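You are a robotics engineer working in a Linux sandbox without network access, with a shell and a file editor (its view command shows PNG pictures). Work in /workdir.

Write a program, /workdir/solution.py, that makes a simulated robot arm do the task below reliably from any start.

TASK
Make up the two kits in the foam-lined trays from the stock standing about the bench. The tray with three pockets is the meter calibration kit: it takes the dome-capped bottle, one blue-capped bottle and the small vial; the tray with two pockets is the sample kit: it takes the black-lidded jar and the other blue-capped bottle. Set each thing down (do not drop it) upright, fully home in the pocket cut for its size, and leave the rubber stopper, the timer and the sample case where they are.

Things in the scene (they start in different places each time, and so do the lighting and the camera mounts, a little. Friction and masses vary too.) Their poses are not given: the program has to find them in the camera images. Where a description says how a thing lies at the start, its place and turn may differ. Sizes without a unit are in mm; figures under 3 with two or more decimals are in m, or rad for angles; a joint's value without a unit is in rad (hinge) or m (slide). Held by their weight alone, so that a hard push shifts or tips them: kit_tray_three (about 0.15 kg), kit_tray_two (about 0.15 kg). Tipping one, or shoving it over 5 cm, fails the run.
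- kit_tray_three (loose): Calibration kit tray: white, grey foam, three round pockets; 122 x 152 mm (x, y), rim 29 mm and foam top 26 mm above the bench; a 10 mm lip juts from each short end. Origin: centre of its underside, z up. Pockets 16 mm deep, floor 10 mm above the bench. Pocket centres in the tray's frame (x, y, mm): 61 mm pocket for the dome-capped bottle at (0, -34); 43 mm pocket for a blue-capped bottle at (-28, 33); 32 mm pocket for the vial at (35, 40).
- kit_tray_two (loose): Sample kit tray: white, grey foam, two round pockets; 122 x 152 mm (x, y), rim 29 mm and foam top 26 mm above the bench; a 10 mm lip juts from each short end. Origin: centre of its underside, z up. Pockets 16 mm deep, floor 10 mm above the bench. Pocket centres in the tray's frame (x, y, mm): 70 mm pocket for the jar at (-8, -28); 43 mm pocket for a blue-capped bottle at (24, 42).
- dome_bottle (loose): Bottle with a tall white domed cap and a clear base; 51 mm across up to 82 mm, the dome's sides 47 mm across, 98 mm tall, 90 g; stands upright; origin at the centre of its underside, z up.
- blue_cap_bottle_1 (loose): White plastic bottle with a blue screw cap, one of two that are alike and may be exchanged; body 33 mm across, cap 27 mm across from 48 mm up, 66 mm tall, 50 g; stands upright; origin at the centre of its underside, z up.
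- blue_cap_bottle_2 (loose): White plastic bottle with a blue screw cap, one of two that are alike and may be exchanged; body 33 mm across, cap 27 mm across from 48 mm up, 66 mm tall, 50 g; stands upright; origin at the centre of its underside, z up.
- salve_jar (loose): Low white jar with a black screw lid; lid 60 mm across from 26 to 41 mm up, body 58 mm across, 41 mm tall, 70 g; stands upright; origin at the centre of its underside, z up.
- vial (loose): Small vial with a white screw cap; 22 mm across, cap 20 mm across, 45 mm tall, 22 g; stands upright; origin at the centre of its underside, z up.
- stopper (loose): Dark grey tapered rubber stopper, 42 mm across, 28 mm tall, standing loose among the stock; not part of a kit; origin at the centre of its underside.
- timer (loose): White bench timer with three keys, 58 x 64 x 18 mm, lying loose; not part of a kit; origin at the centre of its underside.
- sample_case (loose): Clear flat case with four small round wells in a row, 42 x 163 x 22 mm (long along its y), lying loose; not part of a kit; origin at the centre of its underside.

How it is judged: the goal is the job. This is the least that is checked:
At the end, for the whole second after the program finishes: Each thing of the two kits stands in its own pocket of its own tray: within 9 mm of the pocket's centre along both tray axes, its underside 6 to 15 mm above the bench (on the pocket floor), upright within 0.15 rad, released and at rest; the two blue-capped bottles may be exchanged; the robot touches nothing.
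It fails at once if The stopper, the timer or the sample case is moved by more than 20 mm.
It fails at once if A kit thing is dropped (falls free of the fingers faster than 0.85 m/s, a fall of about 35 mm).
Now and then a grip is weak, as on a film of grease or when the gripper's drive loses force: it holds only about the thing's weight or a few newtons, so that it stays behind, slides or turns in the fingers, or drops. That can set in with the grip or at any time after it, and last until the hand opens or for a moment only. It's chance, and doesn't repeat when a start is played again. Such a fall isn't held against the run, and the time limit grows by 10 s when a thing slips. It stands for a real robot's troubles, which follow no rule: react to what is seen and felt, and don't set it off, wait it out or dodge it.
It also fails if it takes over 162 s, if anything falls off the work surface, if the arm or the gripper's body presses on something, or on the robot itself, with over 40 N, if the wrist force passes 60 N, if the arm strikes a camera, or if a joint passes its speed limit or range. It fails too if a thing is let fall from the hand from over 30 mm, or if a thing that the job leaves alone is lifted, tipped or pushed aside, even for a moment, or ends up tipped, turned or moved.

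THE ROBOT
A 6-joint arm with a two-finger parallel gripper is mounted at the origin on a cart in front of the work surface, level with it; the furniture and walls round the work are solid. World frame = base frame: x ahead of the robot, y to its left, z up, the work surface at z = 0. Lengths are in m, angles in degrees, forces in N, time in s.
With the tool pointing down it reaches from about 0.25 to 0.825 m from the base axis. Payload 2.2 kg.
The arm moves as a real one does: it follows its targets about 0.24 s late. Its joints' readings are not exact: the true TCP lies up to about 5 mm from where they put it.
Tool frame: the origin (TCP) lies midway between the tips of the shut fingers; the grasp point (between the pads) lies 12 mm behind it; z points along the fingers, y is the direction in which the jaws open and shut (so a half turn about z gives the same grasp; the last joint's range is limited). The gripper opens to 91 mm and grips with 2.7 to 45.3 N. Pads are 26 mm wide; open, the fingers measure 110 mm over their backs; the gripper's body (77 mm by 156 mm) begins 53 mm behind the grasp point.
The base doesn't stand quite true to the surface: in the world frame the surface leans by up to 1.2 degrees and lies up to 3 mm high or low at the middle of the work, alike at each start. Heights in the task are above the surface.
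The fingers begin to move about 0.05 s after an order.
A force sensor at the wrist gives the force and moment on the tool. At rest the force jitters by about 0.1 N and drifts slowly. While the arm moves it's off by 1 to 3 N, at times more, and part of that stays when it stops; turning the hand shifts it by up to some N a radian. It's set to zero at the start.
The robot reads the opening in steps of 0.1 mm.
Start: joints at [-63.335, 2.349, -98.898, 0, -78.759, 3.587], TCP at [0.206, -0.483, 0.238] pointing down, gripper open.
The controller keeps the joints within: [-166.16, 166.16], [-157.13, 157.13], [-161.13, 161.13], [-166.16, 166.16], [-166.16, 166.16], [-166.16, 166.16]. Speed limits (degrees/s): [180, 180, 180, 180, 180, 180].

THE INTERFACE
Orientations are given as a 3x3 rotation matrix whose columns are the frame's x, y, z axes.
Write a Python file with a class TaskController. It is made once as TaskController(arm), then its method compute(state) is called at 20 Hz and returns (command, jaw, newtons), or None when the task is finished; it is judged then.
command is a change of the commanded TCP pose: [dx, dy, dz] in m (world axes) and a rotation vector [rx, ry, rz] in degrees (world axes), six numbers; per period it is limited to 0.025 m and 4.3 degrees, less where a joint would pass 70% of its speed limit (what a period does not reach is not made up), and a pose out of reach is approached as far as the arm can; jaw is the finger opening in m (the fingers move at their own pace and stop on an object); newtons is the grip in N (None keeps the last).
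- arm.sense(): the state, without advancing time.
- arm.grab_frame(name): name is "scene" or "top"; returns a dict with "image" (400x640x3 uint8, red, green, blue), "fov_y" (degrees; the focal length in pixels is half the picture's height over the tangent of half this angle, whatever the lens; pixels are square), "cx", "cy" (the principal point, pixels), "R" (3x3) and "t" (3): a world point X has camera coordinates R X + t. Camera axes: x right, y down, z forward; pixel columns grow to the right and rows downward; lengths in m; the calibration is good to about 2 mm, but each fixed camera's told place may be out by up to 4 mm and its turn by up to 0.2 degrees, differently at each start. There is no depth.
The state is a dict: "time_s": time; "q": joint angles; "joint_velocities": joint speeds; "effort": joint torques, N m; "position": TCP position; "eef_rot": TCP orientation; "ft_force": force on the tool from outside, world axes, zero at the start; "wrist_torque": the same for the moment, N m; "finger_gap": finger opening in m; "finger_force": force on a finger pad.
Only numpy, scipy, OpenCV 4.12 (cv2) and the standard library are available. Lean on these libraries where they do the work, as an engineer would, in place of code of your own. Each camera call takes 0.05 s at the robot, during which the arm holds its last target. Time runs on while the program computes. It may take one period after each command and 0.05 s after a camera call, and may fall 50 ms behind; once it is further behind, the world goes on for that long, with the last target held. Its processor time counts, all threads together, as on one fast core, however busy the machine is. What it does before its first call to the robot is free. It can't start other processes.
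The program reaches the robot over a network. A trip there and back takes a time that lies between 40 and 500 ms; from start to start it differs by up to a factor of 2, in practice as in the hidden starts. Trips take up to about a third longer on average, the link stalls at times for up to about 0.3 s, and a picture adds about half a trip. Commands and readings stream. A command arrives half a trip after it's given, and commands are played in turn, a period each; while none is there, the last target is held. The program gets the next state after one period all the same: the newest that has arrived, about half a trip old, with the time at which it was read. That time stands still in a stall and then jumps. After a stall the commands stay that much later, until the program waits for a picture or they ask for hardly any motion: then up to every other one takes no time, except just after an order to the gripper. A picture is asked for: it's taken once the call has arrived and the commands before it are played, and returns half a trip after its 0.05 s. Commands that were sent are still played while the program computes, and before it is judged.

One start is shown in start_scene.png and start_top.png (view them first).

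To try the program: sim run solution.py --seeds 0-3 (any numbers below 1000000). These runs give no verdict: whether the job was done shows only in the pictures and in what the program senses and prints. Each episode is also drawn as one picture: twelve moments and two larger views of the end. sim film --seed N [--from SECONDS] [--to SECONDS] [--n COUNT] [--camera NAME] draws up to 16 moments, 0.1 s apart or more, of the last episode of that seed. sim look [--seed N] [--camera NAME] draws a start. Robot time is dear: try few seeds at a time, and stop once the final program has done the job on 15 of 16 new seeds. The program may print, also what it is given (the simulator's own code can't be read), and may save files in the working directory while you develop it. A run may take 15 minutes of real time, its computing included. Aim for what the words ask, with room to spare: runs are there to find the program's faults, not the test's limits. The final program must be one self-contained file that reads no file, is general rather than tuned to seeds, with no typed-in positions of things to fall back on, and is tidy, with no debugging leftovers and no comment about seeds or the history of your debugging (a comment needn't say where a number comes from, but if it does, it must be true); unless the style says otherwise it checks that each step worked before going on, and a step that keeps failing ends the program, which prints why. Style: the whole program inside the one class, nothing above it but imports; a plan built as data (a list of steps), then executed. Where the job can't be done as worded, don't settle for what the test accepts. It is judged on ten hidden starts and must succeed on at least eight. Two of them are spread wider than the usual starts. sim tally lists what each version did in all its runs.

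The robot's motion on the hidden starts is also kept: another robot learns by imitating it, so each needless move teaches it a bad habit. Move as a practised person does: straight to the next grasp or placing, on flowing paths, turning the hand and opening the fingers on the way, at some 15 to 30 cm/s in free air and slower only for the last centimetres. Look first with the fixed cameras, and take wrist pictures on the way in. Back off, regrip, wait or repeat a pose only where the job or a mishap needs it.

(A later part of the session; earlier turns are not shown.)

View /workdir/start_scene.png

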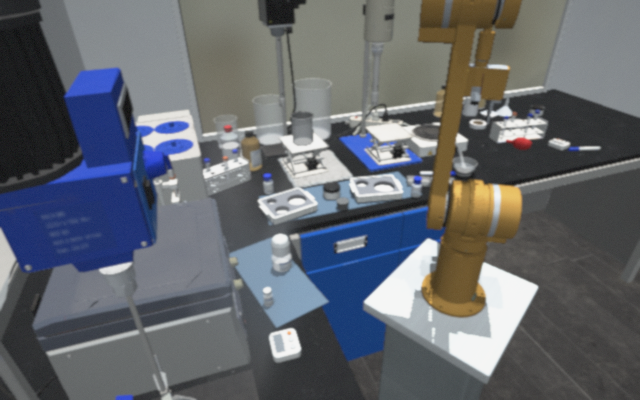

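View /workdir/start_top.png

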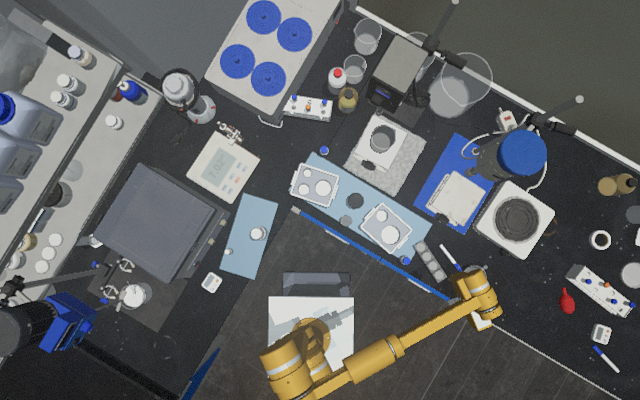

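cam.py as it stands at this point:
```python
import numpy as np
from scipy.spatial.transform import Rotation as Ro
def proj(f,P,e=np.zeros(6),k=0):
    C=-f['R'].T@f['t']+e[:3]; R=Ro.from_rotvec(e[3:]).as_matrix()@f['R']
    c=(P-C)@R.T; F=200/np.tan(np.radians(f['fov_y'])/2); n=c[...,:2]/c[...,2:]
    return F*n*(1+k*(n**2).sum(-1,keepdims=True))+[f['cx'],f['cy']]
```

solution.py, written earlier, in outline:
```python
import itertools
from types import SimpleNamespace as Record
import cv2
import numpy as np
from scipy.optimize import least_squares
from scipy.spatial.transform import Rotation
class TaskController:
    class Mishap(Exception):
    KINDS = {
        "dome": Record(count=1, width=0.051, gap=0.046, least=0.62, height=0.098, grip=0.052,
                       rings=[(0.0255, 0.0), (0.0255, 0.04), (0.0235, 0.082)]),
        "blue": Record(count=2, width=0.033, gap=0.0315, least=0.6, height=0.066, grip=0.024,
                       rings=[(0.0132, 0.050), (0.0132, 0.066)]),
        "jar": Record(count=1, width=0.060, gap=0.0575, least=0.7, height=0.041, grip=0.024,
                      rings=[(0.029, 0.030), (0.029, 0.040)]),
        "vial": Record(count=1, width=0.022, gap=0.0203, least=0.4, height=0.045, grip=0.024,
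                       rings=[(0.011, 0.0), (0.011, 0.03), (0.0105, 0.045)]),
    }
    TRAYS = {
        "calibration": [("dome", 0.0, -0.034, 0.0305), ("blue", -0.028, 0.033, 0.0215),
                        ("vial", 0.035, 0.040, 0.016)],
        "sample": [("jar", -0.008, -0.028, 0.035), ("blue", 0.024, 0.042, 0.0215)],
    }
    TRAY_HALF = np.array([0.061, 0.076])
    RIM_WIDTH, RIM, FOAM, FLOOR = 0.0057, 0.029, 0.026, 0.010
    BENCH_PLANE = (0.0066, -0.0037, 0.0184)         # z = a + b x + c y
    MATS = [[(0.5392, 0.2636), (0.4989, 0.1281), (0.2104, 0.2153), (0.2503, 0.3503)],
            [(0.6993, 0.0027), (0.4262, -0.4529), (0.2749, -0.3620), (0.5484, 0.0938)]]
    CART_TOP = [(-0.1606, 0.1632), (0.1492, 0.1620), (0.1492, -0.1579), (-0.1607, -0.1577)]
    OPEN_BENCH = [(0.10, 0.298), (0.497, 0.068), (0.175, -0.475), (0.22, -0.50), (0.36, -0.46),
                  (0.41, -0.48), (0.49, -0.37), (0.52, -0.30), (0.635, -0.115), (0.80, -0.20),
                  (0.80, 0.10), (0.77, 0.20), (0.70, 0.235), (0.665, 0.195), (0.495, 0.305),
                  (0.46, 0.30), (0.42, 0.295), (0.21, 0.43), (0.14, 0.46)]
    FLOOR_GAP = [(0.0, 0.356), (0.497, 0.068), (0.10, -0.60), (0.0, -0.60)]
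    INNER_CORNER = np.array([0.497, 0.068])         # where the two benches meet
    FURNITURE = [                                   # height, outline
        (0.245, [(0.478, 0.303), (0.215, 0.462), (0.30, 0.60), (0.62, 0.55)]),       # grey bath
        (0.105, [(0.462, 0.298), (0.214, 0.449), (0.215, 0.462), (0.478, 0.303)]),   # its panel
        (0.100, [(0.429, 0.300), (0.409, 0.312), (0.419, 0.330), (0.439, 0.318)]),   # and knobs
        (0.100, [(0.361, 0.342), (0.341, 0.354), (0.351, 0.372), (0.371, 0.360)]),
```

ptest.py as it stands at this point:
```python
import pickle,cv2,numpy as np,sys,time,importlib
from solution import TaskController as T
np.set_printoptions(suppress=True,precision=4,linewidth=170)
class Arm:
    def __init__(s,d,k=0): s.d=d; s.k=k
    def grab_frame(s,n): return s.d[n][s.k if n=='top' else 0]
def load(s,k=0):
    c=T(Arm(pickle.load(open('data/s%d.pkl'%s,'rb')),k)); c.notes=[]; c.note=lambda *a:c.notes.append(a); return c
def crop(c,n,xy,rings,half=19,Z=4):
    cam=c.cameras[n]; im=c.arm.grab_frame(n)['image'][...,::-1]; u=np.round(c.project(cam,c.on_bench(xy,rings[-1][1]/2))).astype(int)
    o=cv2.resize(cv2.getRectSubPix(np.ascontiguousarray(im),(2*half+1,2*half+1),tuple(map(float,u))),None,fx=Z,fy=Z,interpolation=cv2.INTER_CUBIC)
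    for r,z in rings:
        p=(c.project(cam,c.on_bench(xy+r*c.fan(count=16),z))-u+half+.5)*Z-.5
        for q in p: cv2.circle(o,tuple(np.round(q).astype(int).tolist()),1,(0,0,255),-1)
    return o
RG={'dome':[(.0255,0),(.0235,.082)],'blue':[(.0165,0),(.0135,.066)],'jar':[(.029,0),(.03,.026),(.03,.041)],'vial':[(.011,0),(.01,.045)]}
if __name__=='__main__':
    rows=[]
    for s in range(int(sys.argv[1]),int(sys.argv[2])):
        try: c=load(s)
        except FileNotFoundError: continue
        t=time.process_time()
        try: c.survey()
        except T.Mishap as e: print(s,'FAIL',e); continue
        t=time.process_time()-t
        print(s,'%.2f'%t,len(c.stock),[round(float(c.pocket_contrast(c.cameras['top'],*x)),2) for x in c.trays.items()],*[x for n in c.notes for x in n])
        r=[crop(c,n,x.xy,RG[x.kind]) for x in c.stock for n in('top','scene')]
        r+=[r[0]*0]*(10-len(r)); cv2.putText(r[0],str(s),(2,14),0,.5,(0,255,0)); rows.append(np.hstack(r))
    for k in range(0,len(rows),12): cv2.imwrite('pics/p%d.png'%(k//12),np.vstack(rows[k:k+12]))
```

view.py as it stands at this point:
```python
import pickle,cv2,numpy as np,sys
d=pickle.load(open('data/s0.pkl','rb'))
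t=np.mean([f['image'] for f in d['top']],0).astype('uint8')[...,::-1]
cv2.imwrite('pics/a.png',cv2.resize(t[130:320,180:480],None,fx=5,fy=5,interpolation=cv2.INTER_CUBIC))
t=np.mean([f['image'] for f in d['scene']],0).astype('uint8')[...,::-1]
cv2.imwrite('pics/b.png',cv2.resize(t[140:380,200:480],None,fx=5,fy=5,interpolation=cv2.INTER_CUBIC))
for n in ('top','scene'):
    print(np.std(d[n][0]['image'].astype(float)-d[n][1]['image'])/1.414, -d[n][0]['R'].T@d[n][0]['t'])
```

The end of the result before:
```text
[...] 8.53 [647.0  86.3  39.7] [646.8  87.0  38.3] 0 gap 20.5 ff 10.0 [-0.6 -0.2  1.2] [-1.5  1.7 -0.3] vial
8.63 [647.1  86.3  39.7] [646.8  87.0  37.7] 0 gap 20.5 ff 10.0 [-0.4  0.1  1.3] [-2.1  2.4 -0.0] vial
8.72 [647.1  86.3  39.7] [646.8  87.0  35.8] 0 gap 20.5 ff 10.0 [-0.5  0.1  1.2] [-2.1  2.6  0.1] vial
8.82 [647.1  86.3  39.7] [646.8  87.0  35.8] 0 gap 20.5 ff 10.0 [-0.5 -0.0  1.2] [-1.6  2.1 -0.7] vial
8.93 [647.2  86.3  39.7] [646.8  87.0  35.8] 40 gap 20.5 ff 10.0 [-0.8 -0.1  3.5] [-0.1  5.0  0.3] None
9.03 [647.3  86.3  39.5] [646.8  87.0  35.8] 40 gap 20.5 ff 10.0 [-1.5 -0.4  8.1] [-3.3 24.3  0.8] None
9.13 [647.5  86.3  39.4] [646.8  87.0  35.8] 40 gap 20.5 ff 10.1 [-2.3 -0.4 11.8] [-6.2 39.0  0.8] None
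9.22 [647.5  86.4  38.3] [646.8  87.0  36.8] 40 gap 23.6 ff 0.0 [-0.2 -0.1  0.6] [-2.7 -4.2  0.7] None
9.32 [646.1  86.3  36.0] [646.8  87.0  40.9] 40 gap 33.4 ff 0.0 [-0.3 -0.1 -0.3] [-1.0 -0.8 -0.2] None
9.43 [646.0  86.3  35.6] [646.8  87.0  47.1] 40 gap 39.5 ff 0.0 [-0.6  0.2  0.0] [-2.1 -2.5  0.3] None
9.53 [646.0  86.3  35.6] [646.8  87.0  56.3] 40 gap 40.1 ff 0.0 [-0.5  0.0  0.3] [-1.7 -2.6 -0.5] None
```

```bash
cd /workdir; cat > mklooks.py <<'E'
import pickle,cv2,numpy as np,glob
from cam import proj
from scipy.optimize import least_squares
from scipy.spatial.transform import Rotation as Ro
from solution import TaskController as T
g,E=pickle.load(open('ba2.pkl','rb')); D={s:pickle.load(open('data/s%d.pkl'%s,'rb')) for s in (0,7,12,17)}
c=T(None); P=c.on_bench(np.array(T.MATS).reshape(-1,2)); sift=cv2.SIFT_create(contrastThreshold=.02)
def feats(im,box):
    m=np.zeros(im.shape[:2],'u1'); m[box[1]:box[3],box[0]:box[2]]=1; return sift.detectAndCompute(cv2.cvtColor(im,cv2.COLOR_RGB2GRAY),m)
BOX={'top':(150,60,560,330),'scene':(190,110,560,390)}
ref={(s,n):feats(D[s][n][0]['image'],BOX[n]) for s in D for n in BOX}
for s in range(100,200):
    d={'st':D[0]['st']}
    for ci,n in enumerate(BOX):
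        im=cv2.imread('looks/%d_%s.png'%(s,n))[...,::-1].copy(); k,de=feats(im,BOX[n]); U=[]
        for r in D:
            k0,d0=ref[r,n]; m=[a for a,b in cv2.BFMatcher().knnMatch(d0,de,k=2) if a.distance<.75*b.distance]
            H,_=cv2.estimateAffine2D(np.float32([k0[a.queryIdx].pt for a in m]),np.float32([k[a.trainIdx].pt for a in m]),ransacReprojThreshold=1.5)
            U.append(proj(D[r][n][0],P,E[r,ci])@H[:,:2].T+H[:,2])
        U=np.median(U,0); f=dict(D[0][n][0]); f['image']=im
        e=least_squares(lambda e:np.r_[(proj(f,P,e)-U).ravel()/1.,e[:3]/.012,e[3:]/.03],np.zeros(6)).x
        C=-f['R'].T@f['t']+e[:3]; f['R']=Ro.from_rotvec(e[3:]).as_matrix()@f['R']; f['t']=-f['R']@C; d[n]=[f]
    pickle.dump(d,open('data/s%d.pkl'%s,'wb'))
E
python3 mklooks.py; sed -i 's/half=19,Z=4/half=16,Z=2/; s/cv2.circle(o,tuple(np.round(q).astype(int).tolist()),1,(0,0,255),-1)/cv2.circle(o,tuple(np.round(q).astype(int).tolist()),0,(0,0,255),-1)/' ptest.py
python3 - <<'E'
s=open('/workdir/ptest.py').read()
s=s[:s.index("    for k in range(0,len(rows),12)")]+"    rows+=[rows[0]*0]*(-len(rows)%3); rows=[np.hstack(rows[i:i+3]) for i in range(0,len(rows),3)]\n    for k in range(0,len(rows),17): cv2.imwrite('pics/p%d.png'%(k//17),np.vstack(rows[k:k+17]))\n"
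open('/workdir/ptest.py','w').write(s)
E
OMP_NUM_THREADS=1 python3 ptest.py 100 200
```

View /workdir/pics/p0.png

View /workdir/pics/p1.png

```text
100 0.98 5 [0.77, 0.88] dome [0.81 0.21] blue [1.29 1.28 0.04] jar [0.92 0.53] vial [0.96 0.27]
101 1.04 5 [0.79, 0.89] dome [0.88 0.21] blue [1.25 1.23 0.01] jar [0.93 0.62] vial [0.97 0.25]
102 1.04 5 [0.7, 0.87] dome [0.77 0.39] blue [1.27 1.25 0.02] jar [0.95 0.58] vial [0.98 0.22]
103 0.62 5 [0.9, 0.85] dome [0.89 0.28] blue [1.34 1.24 0.  ] jar [0.96 0.7 ] vial [0.98 0.28]
104 1.06 5 [0.9, 0.87] dome [0.78 0.4 ] blue [1.18 1.16 0.01] jar [1.   0.56] vial [0.96 0.2 ]
105 0.64 5 [0.78, 0.86] dome [0.86 0.18] blue [1.31 1.28 0.01] jar [0.95 0.59] vial [1.   0.27]
106 1.29 5 [0.76, 0.79] dome [0.89 0.6 ] blue [1.32 1.22 0.  ] jar [1.01 0.61] vial [1.03 0.3 ]
107 1.16 5 [0.78, 0.87] dome [0.91 0.3 ] blue [1.3  1.28 0.  ] jar [0.99 0.57] vial [0.97 0.37]
108 1.41 5 [0.77, 0.91] dome [0.83 0.55] blue [1.2  1.19 0.05] jar [1.03 0.56] vial [0.93 0.28]
109 3.08 5 [0.91, 0.9] dome [0.8  0.34] blue [1.26 1.23 0.01] jar [0.98 0.7 ] vial [0.97 0.31]
110 0.83 5 [0.77, 0.73] dome [0.76 0.63] blue [1.16 1.15] jar [1.07 0.64] vial [1.03 0.29]
111 1.25 5 [0.78, 0.83] dome [0.63 0.63] blue [1.19 1.18 0.  ] jar [1.08 0.63] vial [0.99 0.28]
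112 1.03 5 [0.84, 0.92] dome [0.71 0.47] blue [1.26 1.22 0.  ] jar [0.98 0.61] vial [1.03 0.37]
113 1.15 5 [0.86, 0.88] dome [0.82 0.32] blue [1.44 1.24] jar [0.99 0.58] vial [0.97 0.37]
114 0.72 5 [0.87, 0.78] dome [0.93 0.28] blue [1.3  1.28] jar [0.97 0.56] vial [0.92 0.34]
115 0.77 5 [0.92, 0.86] dome [0.91 0.16] blue [1.26 1.24 0.  ] jar [0.98 0.59] vial [0.87 0.35]
116 0.78 5 [0.89, 0.88] dome [0.84 0.41] blue [1.47 1.29 0.  ] jar [1.01 0.57] vial [0.96 0.37]
117 0.75 5 [0.83, 0.77] dome [0.85 0.18] blue [1.23 0.89 0.03] jar [1.   0.59] vial [0.68 0.25]
118 0.71 5 [0.89, 0.9] dome [0.91 0.36] blue [1.31 1.23 0.  ] jar [1.02 0.66] vial [1.   0.26]
119 0.81 5 [0.81, 0.9] dome [0.77 0.36] blue [1.24 1.21 0.01] jar [0.85 0.55] vial [0.95 0.28]
120 0.75 5 [0.83, 0.82] dome [0.92 0.27] blue [1.28 1.24] jar [0.94 0.62] vial [1.   0.27]
121 0.74 5 [0.89, 0.92] dome [0.79 0.56] blue [1.27 1.17 0.  ] jar [1.05 0.57] vial [0.98 0.26]
122 0.60 5 [0.86, 0.93] dome [0.81 0.28] blue [1.3  1.25 0.01] jar [0.99 0.58] vial [0.95 0.35]
123 0.67 5 [0.62, 0.6] dome [0.84 0.56] blue [1.36 1.22 0.  ] jar [1.02 0.63] vial [1.04 0.18]
124 0.64 5 [0.9, 0.87] dome [0.79 0.39] blue [1.22 1.19 0.01] jar [0.91 0.63] vial [0.97 0.24]
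125 0.51 5 [0.83, 0.92] dome [0.87 0.15] blue [1.34 1.34 0.01] jar [0.78 0.54] vial [0.89 0.33]
126 0.56 5 [0.83, 0.92] dome [0.85 0.32] blue [1.28 1.25 0.01] jar [1.03 0.81] vial [1.02 0.25]
127 0.61 5 [0.93, 0.93] dome [0.81 0.39] blue [1.24 1.17 0.  ] jar [0.9  0.58] vial [0.93 0.34]
128 0.66 4 [0.77, 0.87] dome [0.36 0.21] blue [1.29 1.19 0.01] jar [0.98 0.61] vial [1.01 0.22]
129 0.57 5 [0.79, 0.85] dome [0.83 0.43] blue [1.38 1.21 0.  ] jar [1.03 0.58] vial [0.97 0.31]
130 0.46 5 [0.58, 0.78] dome [0.87 0.21] blue [1.28 1.03 0.  ] jar [0.87 0.55] vial [1.01 0.19]
131 0.50 5 [0.74, 0.84] dome [0.84 0.38] blue [1.47 1.27 0.  ] jar [1.01 0.62] vial [1.01 0.31]
132 0.54 5 [0.74, 0.85] dome [0.62 0.45] blue [1.26 1.16 0.01] jar [1.05 0.61] vial [0.79 0.3 ]
133 0.46 5 [0.85, 0.85] dome [0.9  0.24] blue [1.32 1.25 0.01] jar [1.02 0.68] vial [0.96 0.38]
134 0.57 4 [0.85, 0.91] dome [0.61 0.37] blue [1.28 1.02 0.  ] jar [1.02 0.69] vial [0.95 0.26]
135 2.38 5 [0.74, 0.84] dome [0.77 0.58] blue [1.25 1.16 0.01] jar [1.02 0.59] vial [0.93 0.25]
136 1.24 5 [0.84, 0.88] dome [0.95 0.27] blue [1.32 1.32 0.01] jar [0.76 0.64] vial [0.95 0.25]
137 1.38 5 [0.77, 0.91] dome [0.83 0.38] blue [1.32 1.29 0.01] jar [0.92 0.66] vial [0.96 0.32]
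138 0.88 5 [0.93, 0.92] dome [0.73 0.31] blue [1.32 1.21 0.01] jar [1.   0.56] vial [1.01 0.26]
139 0.85 5 [0.87, 0.89] dome [0.77 0.35] blue [1.23 1.22 0.03] jar [0.81 0.67] vial [0.95 0.28]
140 1.38 5 [0.76, 0.79] dome [0.84 0.34] blue [1.31 1.18 0.  ] jar [0.98 0.56] vial [1.01 0.28]
141 1.70 5 [0.69, 0.74] dome [0.86 0.25] blue [1.23 1.19 0.  ] jar [1.   0.64] vial [1.   0.18]
142 1.91 5 [0.92, 0.9] dome [0.89 0.4 ] blue [1.37 1.33 0.01] jar [0.93 0.58] vial [0.99 0.26]
143 2.70 5 [0.91, 0.92] dome [0.82 0.53] blue [1.36 1.28 0.04] jar [0.76 0.66] vial [1.01 0.27]
144 2.36 5 [0.85, 0.7] dome [0.87 0.39] blue [1.31 1.28 0.  ] jar [0.86 0.59] vial [0.94 0.32]
145 2.06 5 [0.9, 0.91] dome [0.83 0.27] blue [1.41 1.26 0.01] jar [0.97 0.56] vial [0.99 0.36]
146 1.97 5 [0.46, 0.51] dome [0.83 0.22] blue [1.21 1.2  0.01] jar [0.94 0.57] vial [1.01 0.23]
147 1.75 5 [0.81, 0.87] dome [0.81 0.27] blue [1.37 1.25 0.  ] jar [0.97 0.68] vial [0.97 0.19]
148 1.38 5 [0.77, 0.76] dome [0.81 0.27] blue [1.19 1.18 0.01] jar [0.98 0.56] vial [0.97 0.18]
149 0.72 5 [0.88, 0.94] dome [0.84 0.5 ] blue [1.24 1.22 0.  ] jar [1.02 0.66] vial [0.96 0.3 ]
150 1.28 5 [0.72, 0.85] dome [0.94 0.34] blue [1.23 1.19 0.01] jar [1.04 0.61] vial [0.95 0.34]
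151 1.13 5 [0.78, 0.81] dome [0.85 0.61] blue [1.16 0.85 0.02] jar [0.86 0.52] vial [0.97 0.36]
152 0.87 5 [0.92, 0.92] dome [0.91 0.4 ] blue [1.39 1.26 0.  ] jar [1.01 0.62] vial [0.98 0.32]
153 0.63 5 [0.85, 0.43] dome [0.84 0.4 ] blue [1.28 1.22 0.01] jar [1.03 0.56] vial [0.98 0.3 ]
154 0.76 5 [0.8, 0.8] dome [0.83 0.47] blue [1.22 1.18 0.01] jar [1.08 0.62] vial [1.02 0.33]
155 0.82 5 [0.87, 0.83] dome [0.92 0.18] blue [1.27 1.27 0.03] jar [0.96 0.61] vial [0.96 0.26]
156 0.75 5 [0.84, 0.83] dome [0.84 0.51] blue [1.17 1.15 0.  ] jar [1.08 0.66] vial [1.01 0.32]
157 0.81 5 [0.9, 0.87] dome [0.76 0.47] blue [1.23 1.14 0.1 ] jar [0.87 0.59] vial [0.99 0.31]
158 0.74 4 [0.89, 0.92] dome [0.66 0.46] blue [1.27 1.16 0.01] jar [0.69 0.55] vial [0.98 0.3 ]
159 0.82 5 [0.8, 0.89] dome [0.86 0.15] blue [1.27 1.26 0.01] jar [1.01 0.59] vial [0.86 0.31]
160 0.81 5 [0.8, 0.86] dome [0.9  0.25] blue [1.24 1.2  0.  ] jar [0.83 0.54] vial [0.97 0.37]
161 0.51 5 [0.85, 0.85] dome [0.84 0.3 ] blue [1.27 1.26 0.  ] jar [1.   0.57] vial [1.02 0.22]
162 0.52 5 [0.77, 0.78] dome [0.84 0.32] blue [1.2  1.19 0.02] jar [1.05 0.58] vial [1.01 0.24]
163 0.47 5 [0.67, 0.77] dome [0.83 0.18] blue [1.25 1.2  0.01] jar [1.03 0.63] vial [0.97 0.28]
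164 0.51 5 [0.7, 0.8] dome [0.88 0.46] blue [1.24 1.18 0.  ] jar [1.04 0.63] vial [0.98 0.31]
165 0.51 5 [0.88, 0.92] dome [0.83 0.45] blue [1.37 1.24 0.05] jar [1.03 0.59] vial [1.   0.25]
166 0.67 5 [0.89, 0.87] dome [0.84 0.31] blue [1.34 1.17 0.08] jar [0.98 0.58] vial [1.   0.15]
167 0.74 5 [0.84, 0.91] dome [0.86 0.28] blue [1.22 1.21 0.01] jar [0.91 0.59] vial [0.97 0.33]
168 0.73 5 [0.72, 0.73] dome [0.86 0.43] blue [1.32 1.22 0.01] jar [1.  0.6] vial [1.01 0.27]
169 0.77 5 [0.66, 0.79] dome [0.89 0.22] blue [1.32 1.28 0.  ] jar [0.82 0.59] vial [0.94 0.39]
170 0.74 4 [0.86, 0.92] dome [0.56 0.43] blue [1.24 1.21 0.  ] jar [1.02 0.74] vial [1.   0.34]
171 0.71 5 [0.74, 0.84] dome [0.92 0.28] blue [1.41 1.39 0.08] jar [0.98 0.53] vial [0.91 0.33]
172 0.70 4 [0.76, 0.86] dome [0.88 0.27] blue [1.38 1.14 0.06] jar [0.58 0.58] vial [0.95 0.31]
173 0.74 5 [0.89, 0.92] dome [0.63 0.28] blue [1.26 1.22 0.  ] jar [1.02 0.58] vial [0.97 0.33]
174 0.56 5 [0.81, 0.77] dome [0.76 0.5 ] blue [1.27 1.2  0.01] jar [1.05 0.54] vial [0.99 0.33]
175 0.73 5 [0.91, 0.84] dome [0.89 0.36] blue [1.33 1.27 0.  ] jar [0.96 0.61] vial [0.99 0.2 ]
176 0.52 5 [0.88, 0.84] dome [0.88 0.17] blue [1.31 1.27 0.01] jar [0.86 0.61] vial [0.96 0.25]
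177 0.61 5 [0.73, 0.83] dome [0.77 0.3 ] blue [1.22 0.92 0.05] jar [0.87 0.6 ] vial [0.73 0.37]
178 0.49 5 [0.91, 0.91] dome [0.78 0.37] blue [1.23 1.22 0.01] jar [0.9 0.6] vial [0.98 0.24]
179 0.50 5 [0.9, 0.83] dome [0.82 0.29] blue [1.25 1.18] jar [0.98 0.57] vial [0.96 0.28]
180 2.13 5 [0.88, 0.86] dome [0.89 0.38] blue [1.4  1.27 0.  ] jar [0.99 0.6 ] vial [0.99 0.28]
181 2.45 5 [0.93, 0.94] dome [0.86 0.41] blue [1.21 1.2  0.01] jar [1.03 0.67] vial [0.97 0.34]
182 2.51 5 [0.9, 0.78] dome [0.79 0.36] blue [1.31 1.22 0.  ] jar [0.99 0.56] vial [0.93 0.26]
183 1.99 5 [0.76, 0.81] dome [0.89 0.46] blue [1.44 1.24 0.01] jar [0.96 0.56] vial [0.93 0.26]
184 1.62 4 [0.78, 0.85] dome [0.6  0.53] blue [1.26 0.89 0.  ] jar [1.05 0.64] vial [0.97 0.31]
185 2.17 5 [0.84, 0.83] dome [0.93 0.27] blue [1.31 1.26 0.01] jar [0.96 0.59] vial [0.93 0.34]
186 2.10 5 [0.87, 0.91] dome [0.85 0.36] blue [1.29 1.24 0.  ] jar [0.79 0.65] vial [1.01 0.23]
187 2.65 5 [0.84, 0.79] dome [0.85 0.24] blue [1.21 1.19 0.08] jar [1.06 0.66] vial [1.02 0.36]
188 2.71 4 [0.66, 0.84] dome [0.52 0.5 ] blue [1.31 1.24 0.02] jar [0.85 0.54] vial [0.99 0.24]
189 1.19 5 [0.86, 0.78] dome [0.84 0.18] blue [1.26 1.19 0.07] jar [0.93 0.61] vial [1.   0.23]
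190 2.93 4 [0.85, 0.8] dome [0.72 0.35] blue [1.33 1.05 0.01] jar [0.58 0.56] vial [0.98 0.38]
191 2.06 4 [0.93, 0.94] dome [0.84 0.29] blue [1.22 0.96 0.  ] jar [0.62 0.59] vial [0.97 0.27]
192 2.22 5 [0.88, 0.84] dome [0.84 0.36] blue [1.23 1.08 0.02] jar [1.   0.64] vial [1.   0.17]
193 1.46 5 [0.81, 0.89] dome [0.92 0.46] blue [1.39 1.35 0.02] jar [0.94 0.6 ] vial [0.97 0.33]
194 0.82 5 [0.9, 0.92] dome [0.8  0.34] blue [1.26 1.25 0.05] jar [1.  0.6] vial [0.97 0.31]
195 0.62 5 [0.84, 0.93] dome [0.87 0.4 ] blue [1.31 1.31 0.  ] jar [1.01 0.56] vial [0.98 0.33]
196 0.75 5 [0.79, 0.8] dome [0.89 0.3 ] blue [1.35 1.3  0.03] jar [1.   0.57] vial [0.99 0.34]
197 0.78 5 [0.74, 0.87] dome [0.79 0.38] blue [1.37 1.3  0.  ] jar [0.77 0.55] vial [0.87 0.34]
198 0.65 5 [0.89, 0.92] dome [0.85 0.43] blue [1.35 1.25 0.01] jar [0.99 0.64] vial [1.02 0.18]
199 0.63 5 [0.73, 0.82] dome [0.86 0.6 ] blue [1.27 1.17 0.01] jar [1.04 0.53] vial [0.96 0.36]
```

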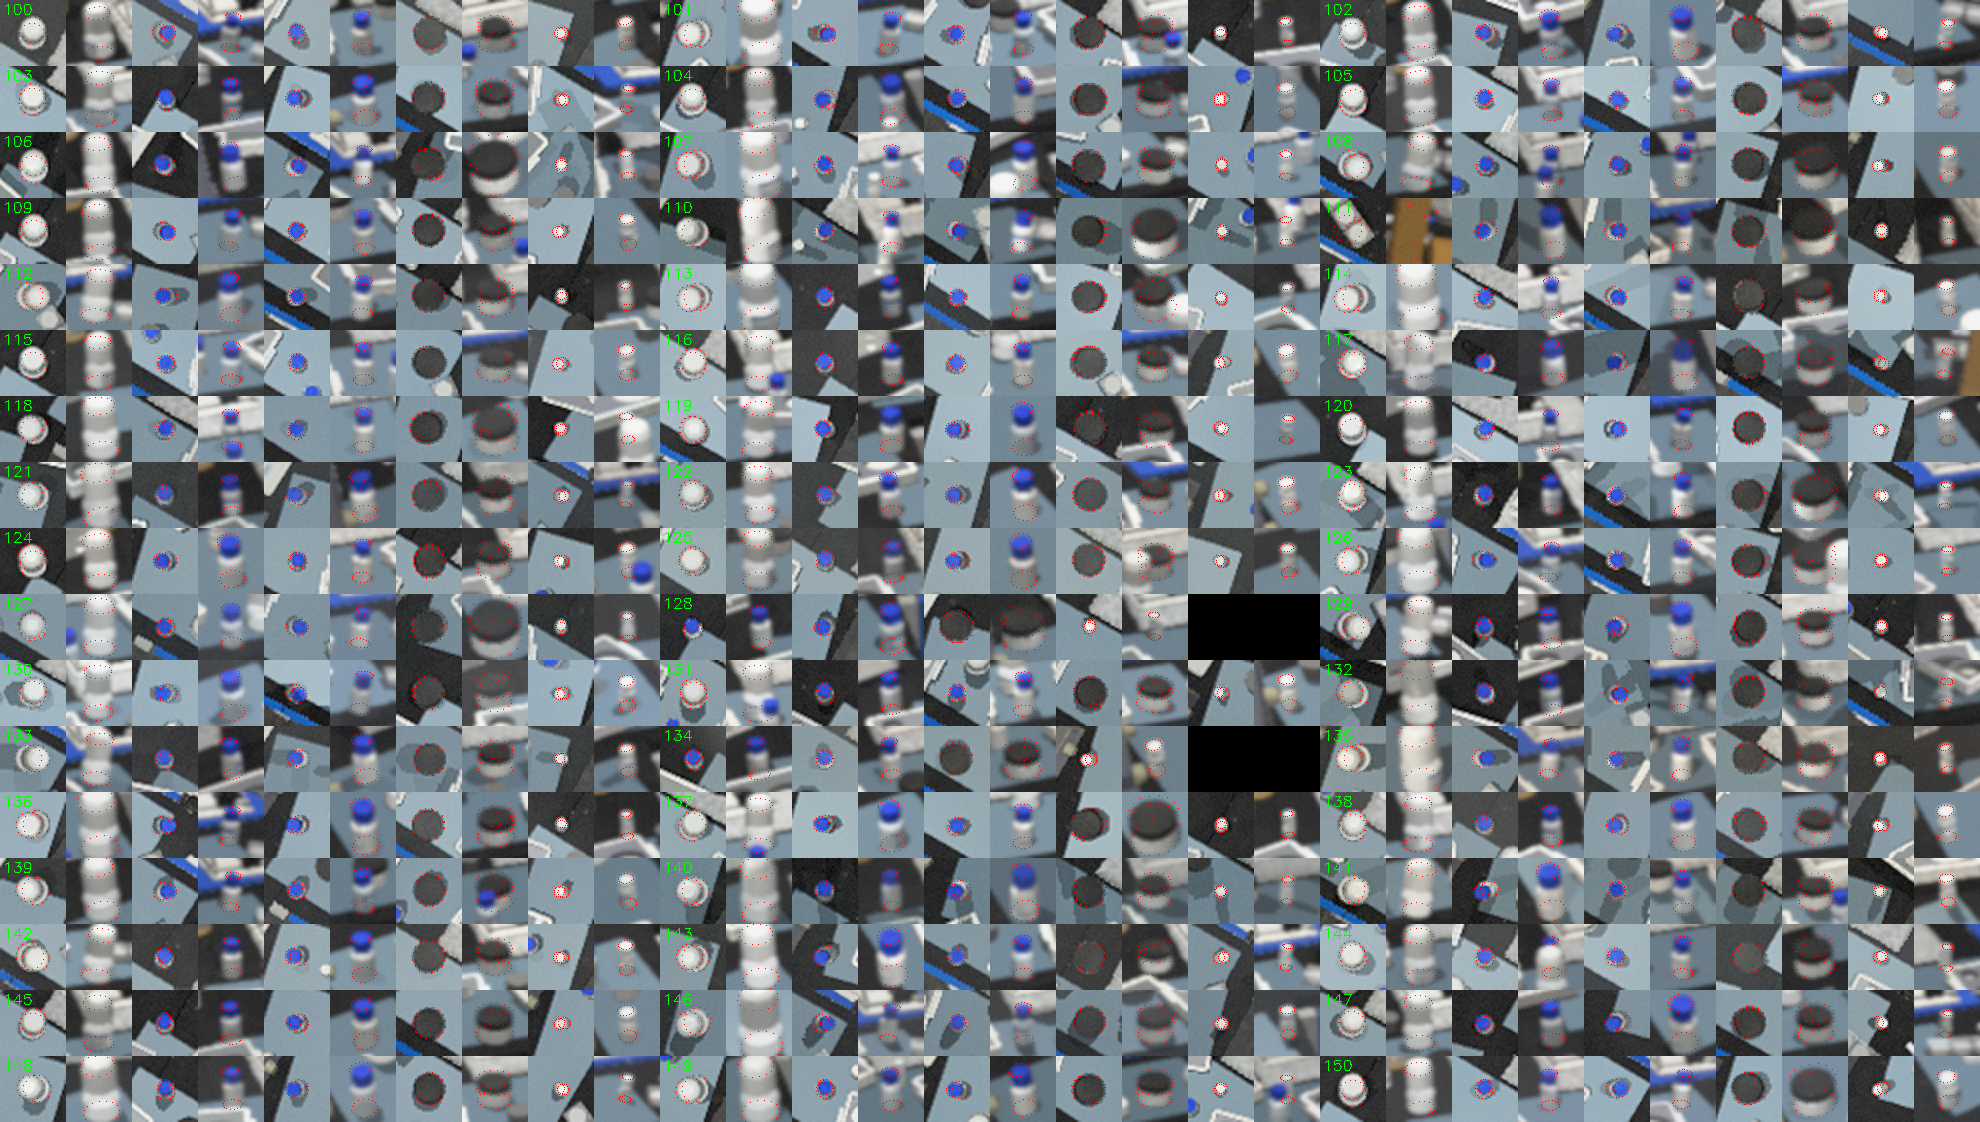

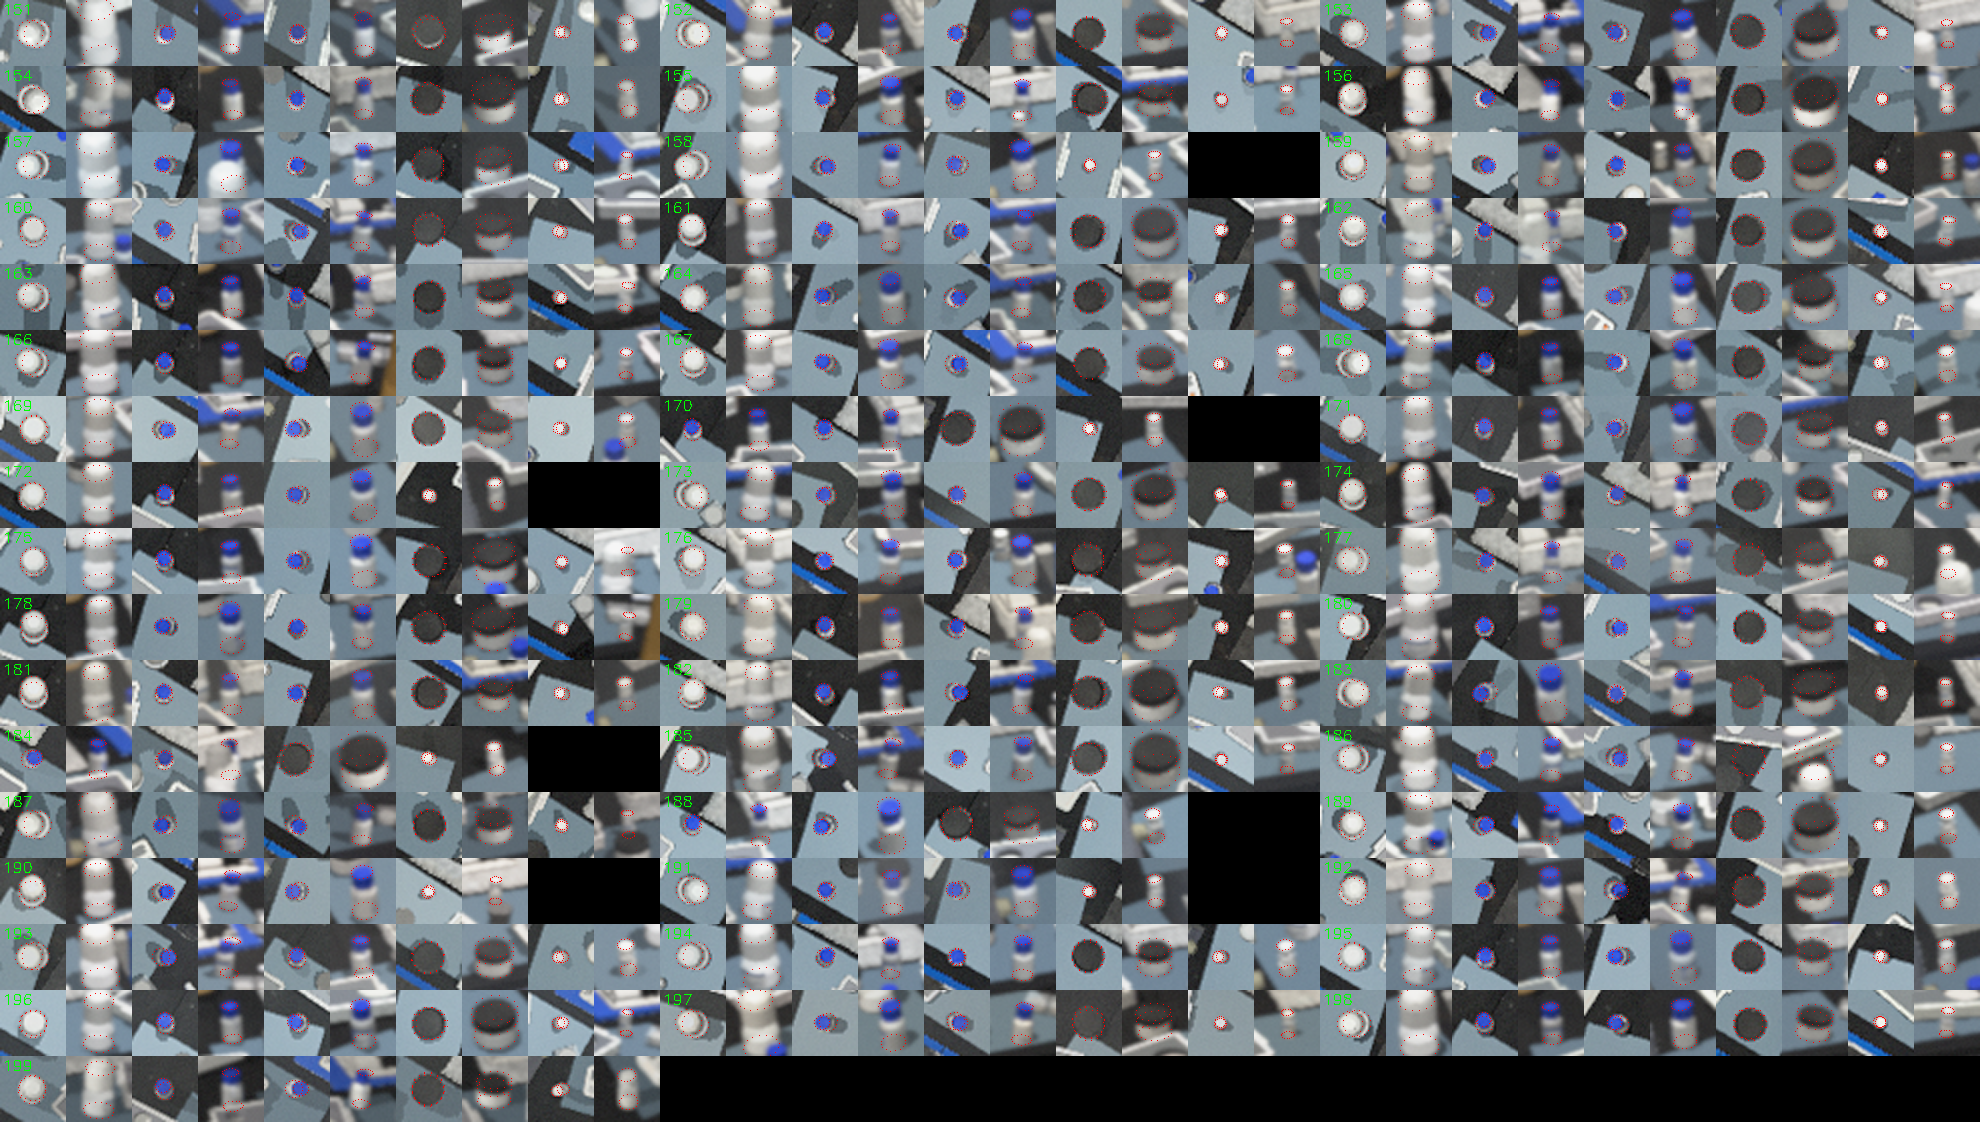

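```bash
cd /workdir; cat > t6.py <<'E'
from ptest import *
r=[]
for s in map(int,sys.argv[1:]):
    c=load(s); c.survey(); t=c.cameras['top']; im=np.ascontiguousarray(c.arm.grab_frame('top')['image'][...,::-1])
    o=c.read(t,im,c.grid[40:400,40:520],.03)[::-1,::-1].copy(); o=(255*(o/255.)**.7).astype('u1'); cv2.putText(o,str(s),(5,20),0,.7,(0,255,0),2)
    cv2.polylines(o,[np.int32([( 519-(y+.6)/.002,399-(x-.06)/.002) for x,y in c.OPEN_BENCH])],True,(0,200,0))
    for th in c.stock: cv2.drawMarker(o,(int(519-(th.xy[1]+.6)/.002),int(399-(th.xy[0]-.06)/.002)),(0,0,255),0,7)
    sc=c.arm.grab_frame('scene')['image'][...,::-1]; u=c.project(c.cameras['scene'],np.array([.42,0.,0.]))
    r.append(np.hstack([o,cv2.resize(cv2.getRectSubPix(np.ascontiguousarray(sc),(240,180),(float(u[0]+15),float(u[1]+10))),(480,360),interpolation=cv2.INTER_CUBIC)]))
r+=[r[0]*0]*(len(r)%2); cv2.imwrite('pics/a.png',np.vstack([np.hstack(r[i:i+2]) for i in range(0,len(r),2)]))
E
python3 t6.py 111 128 134 170 188 158 172 186 190 191
```

View /workdir/pics/a.png

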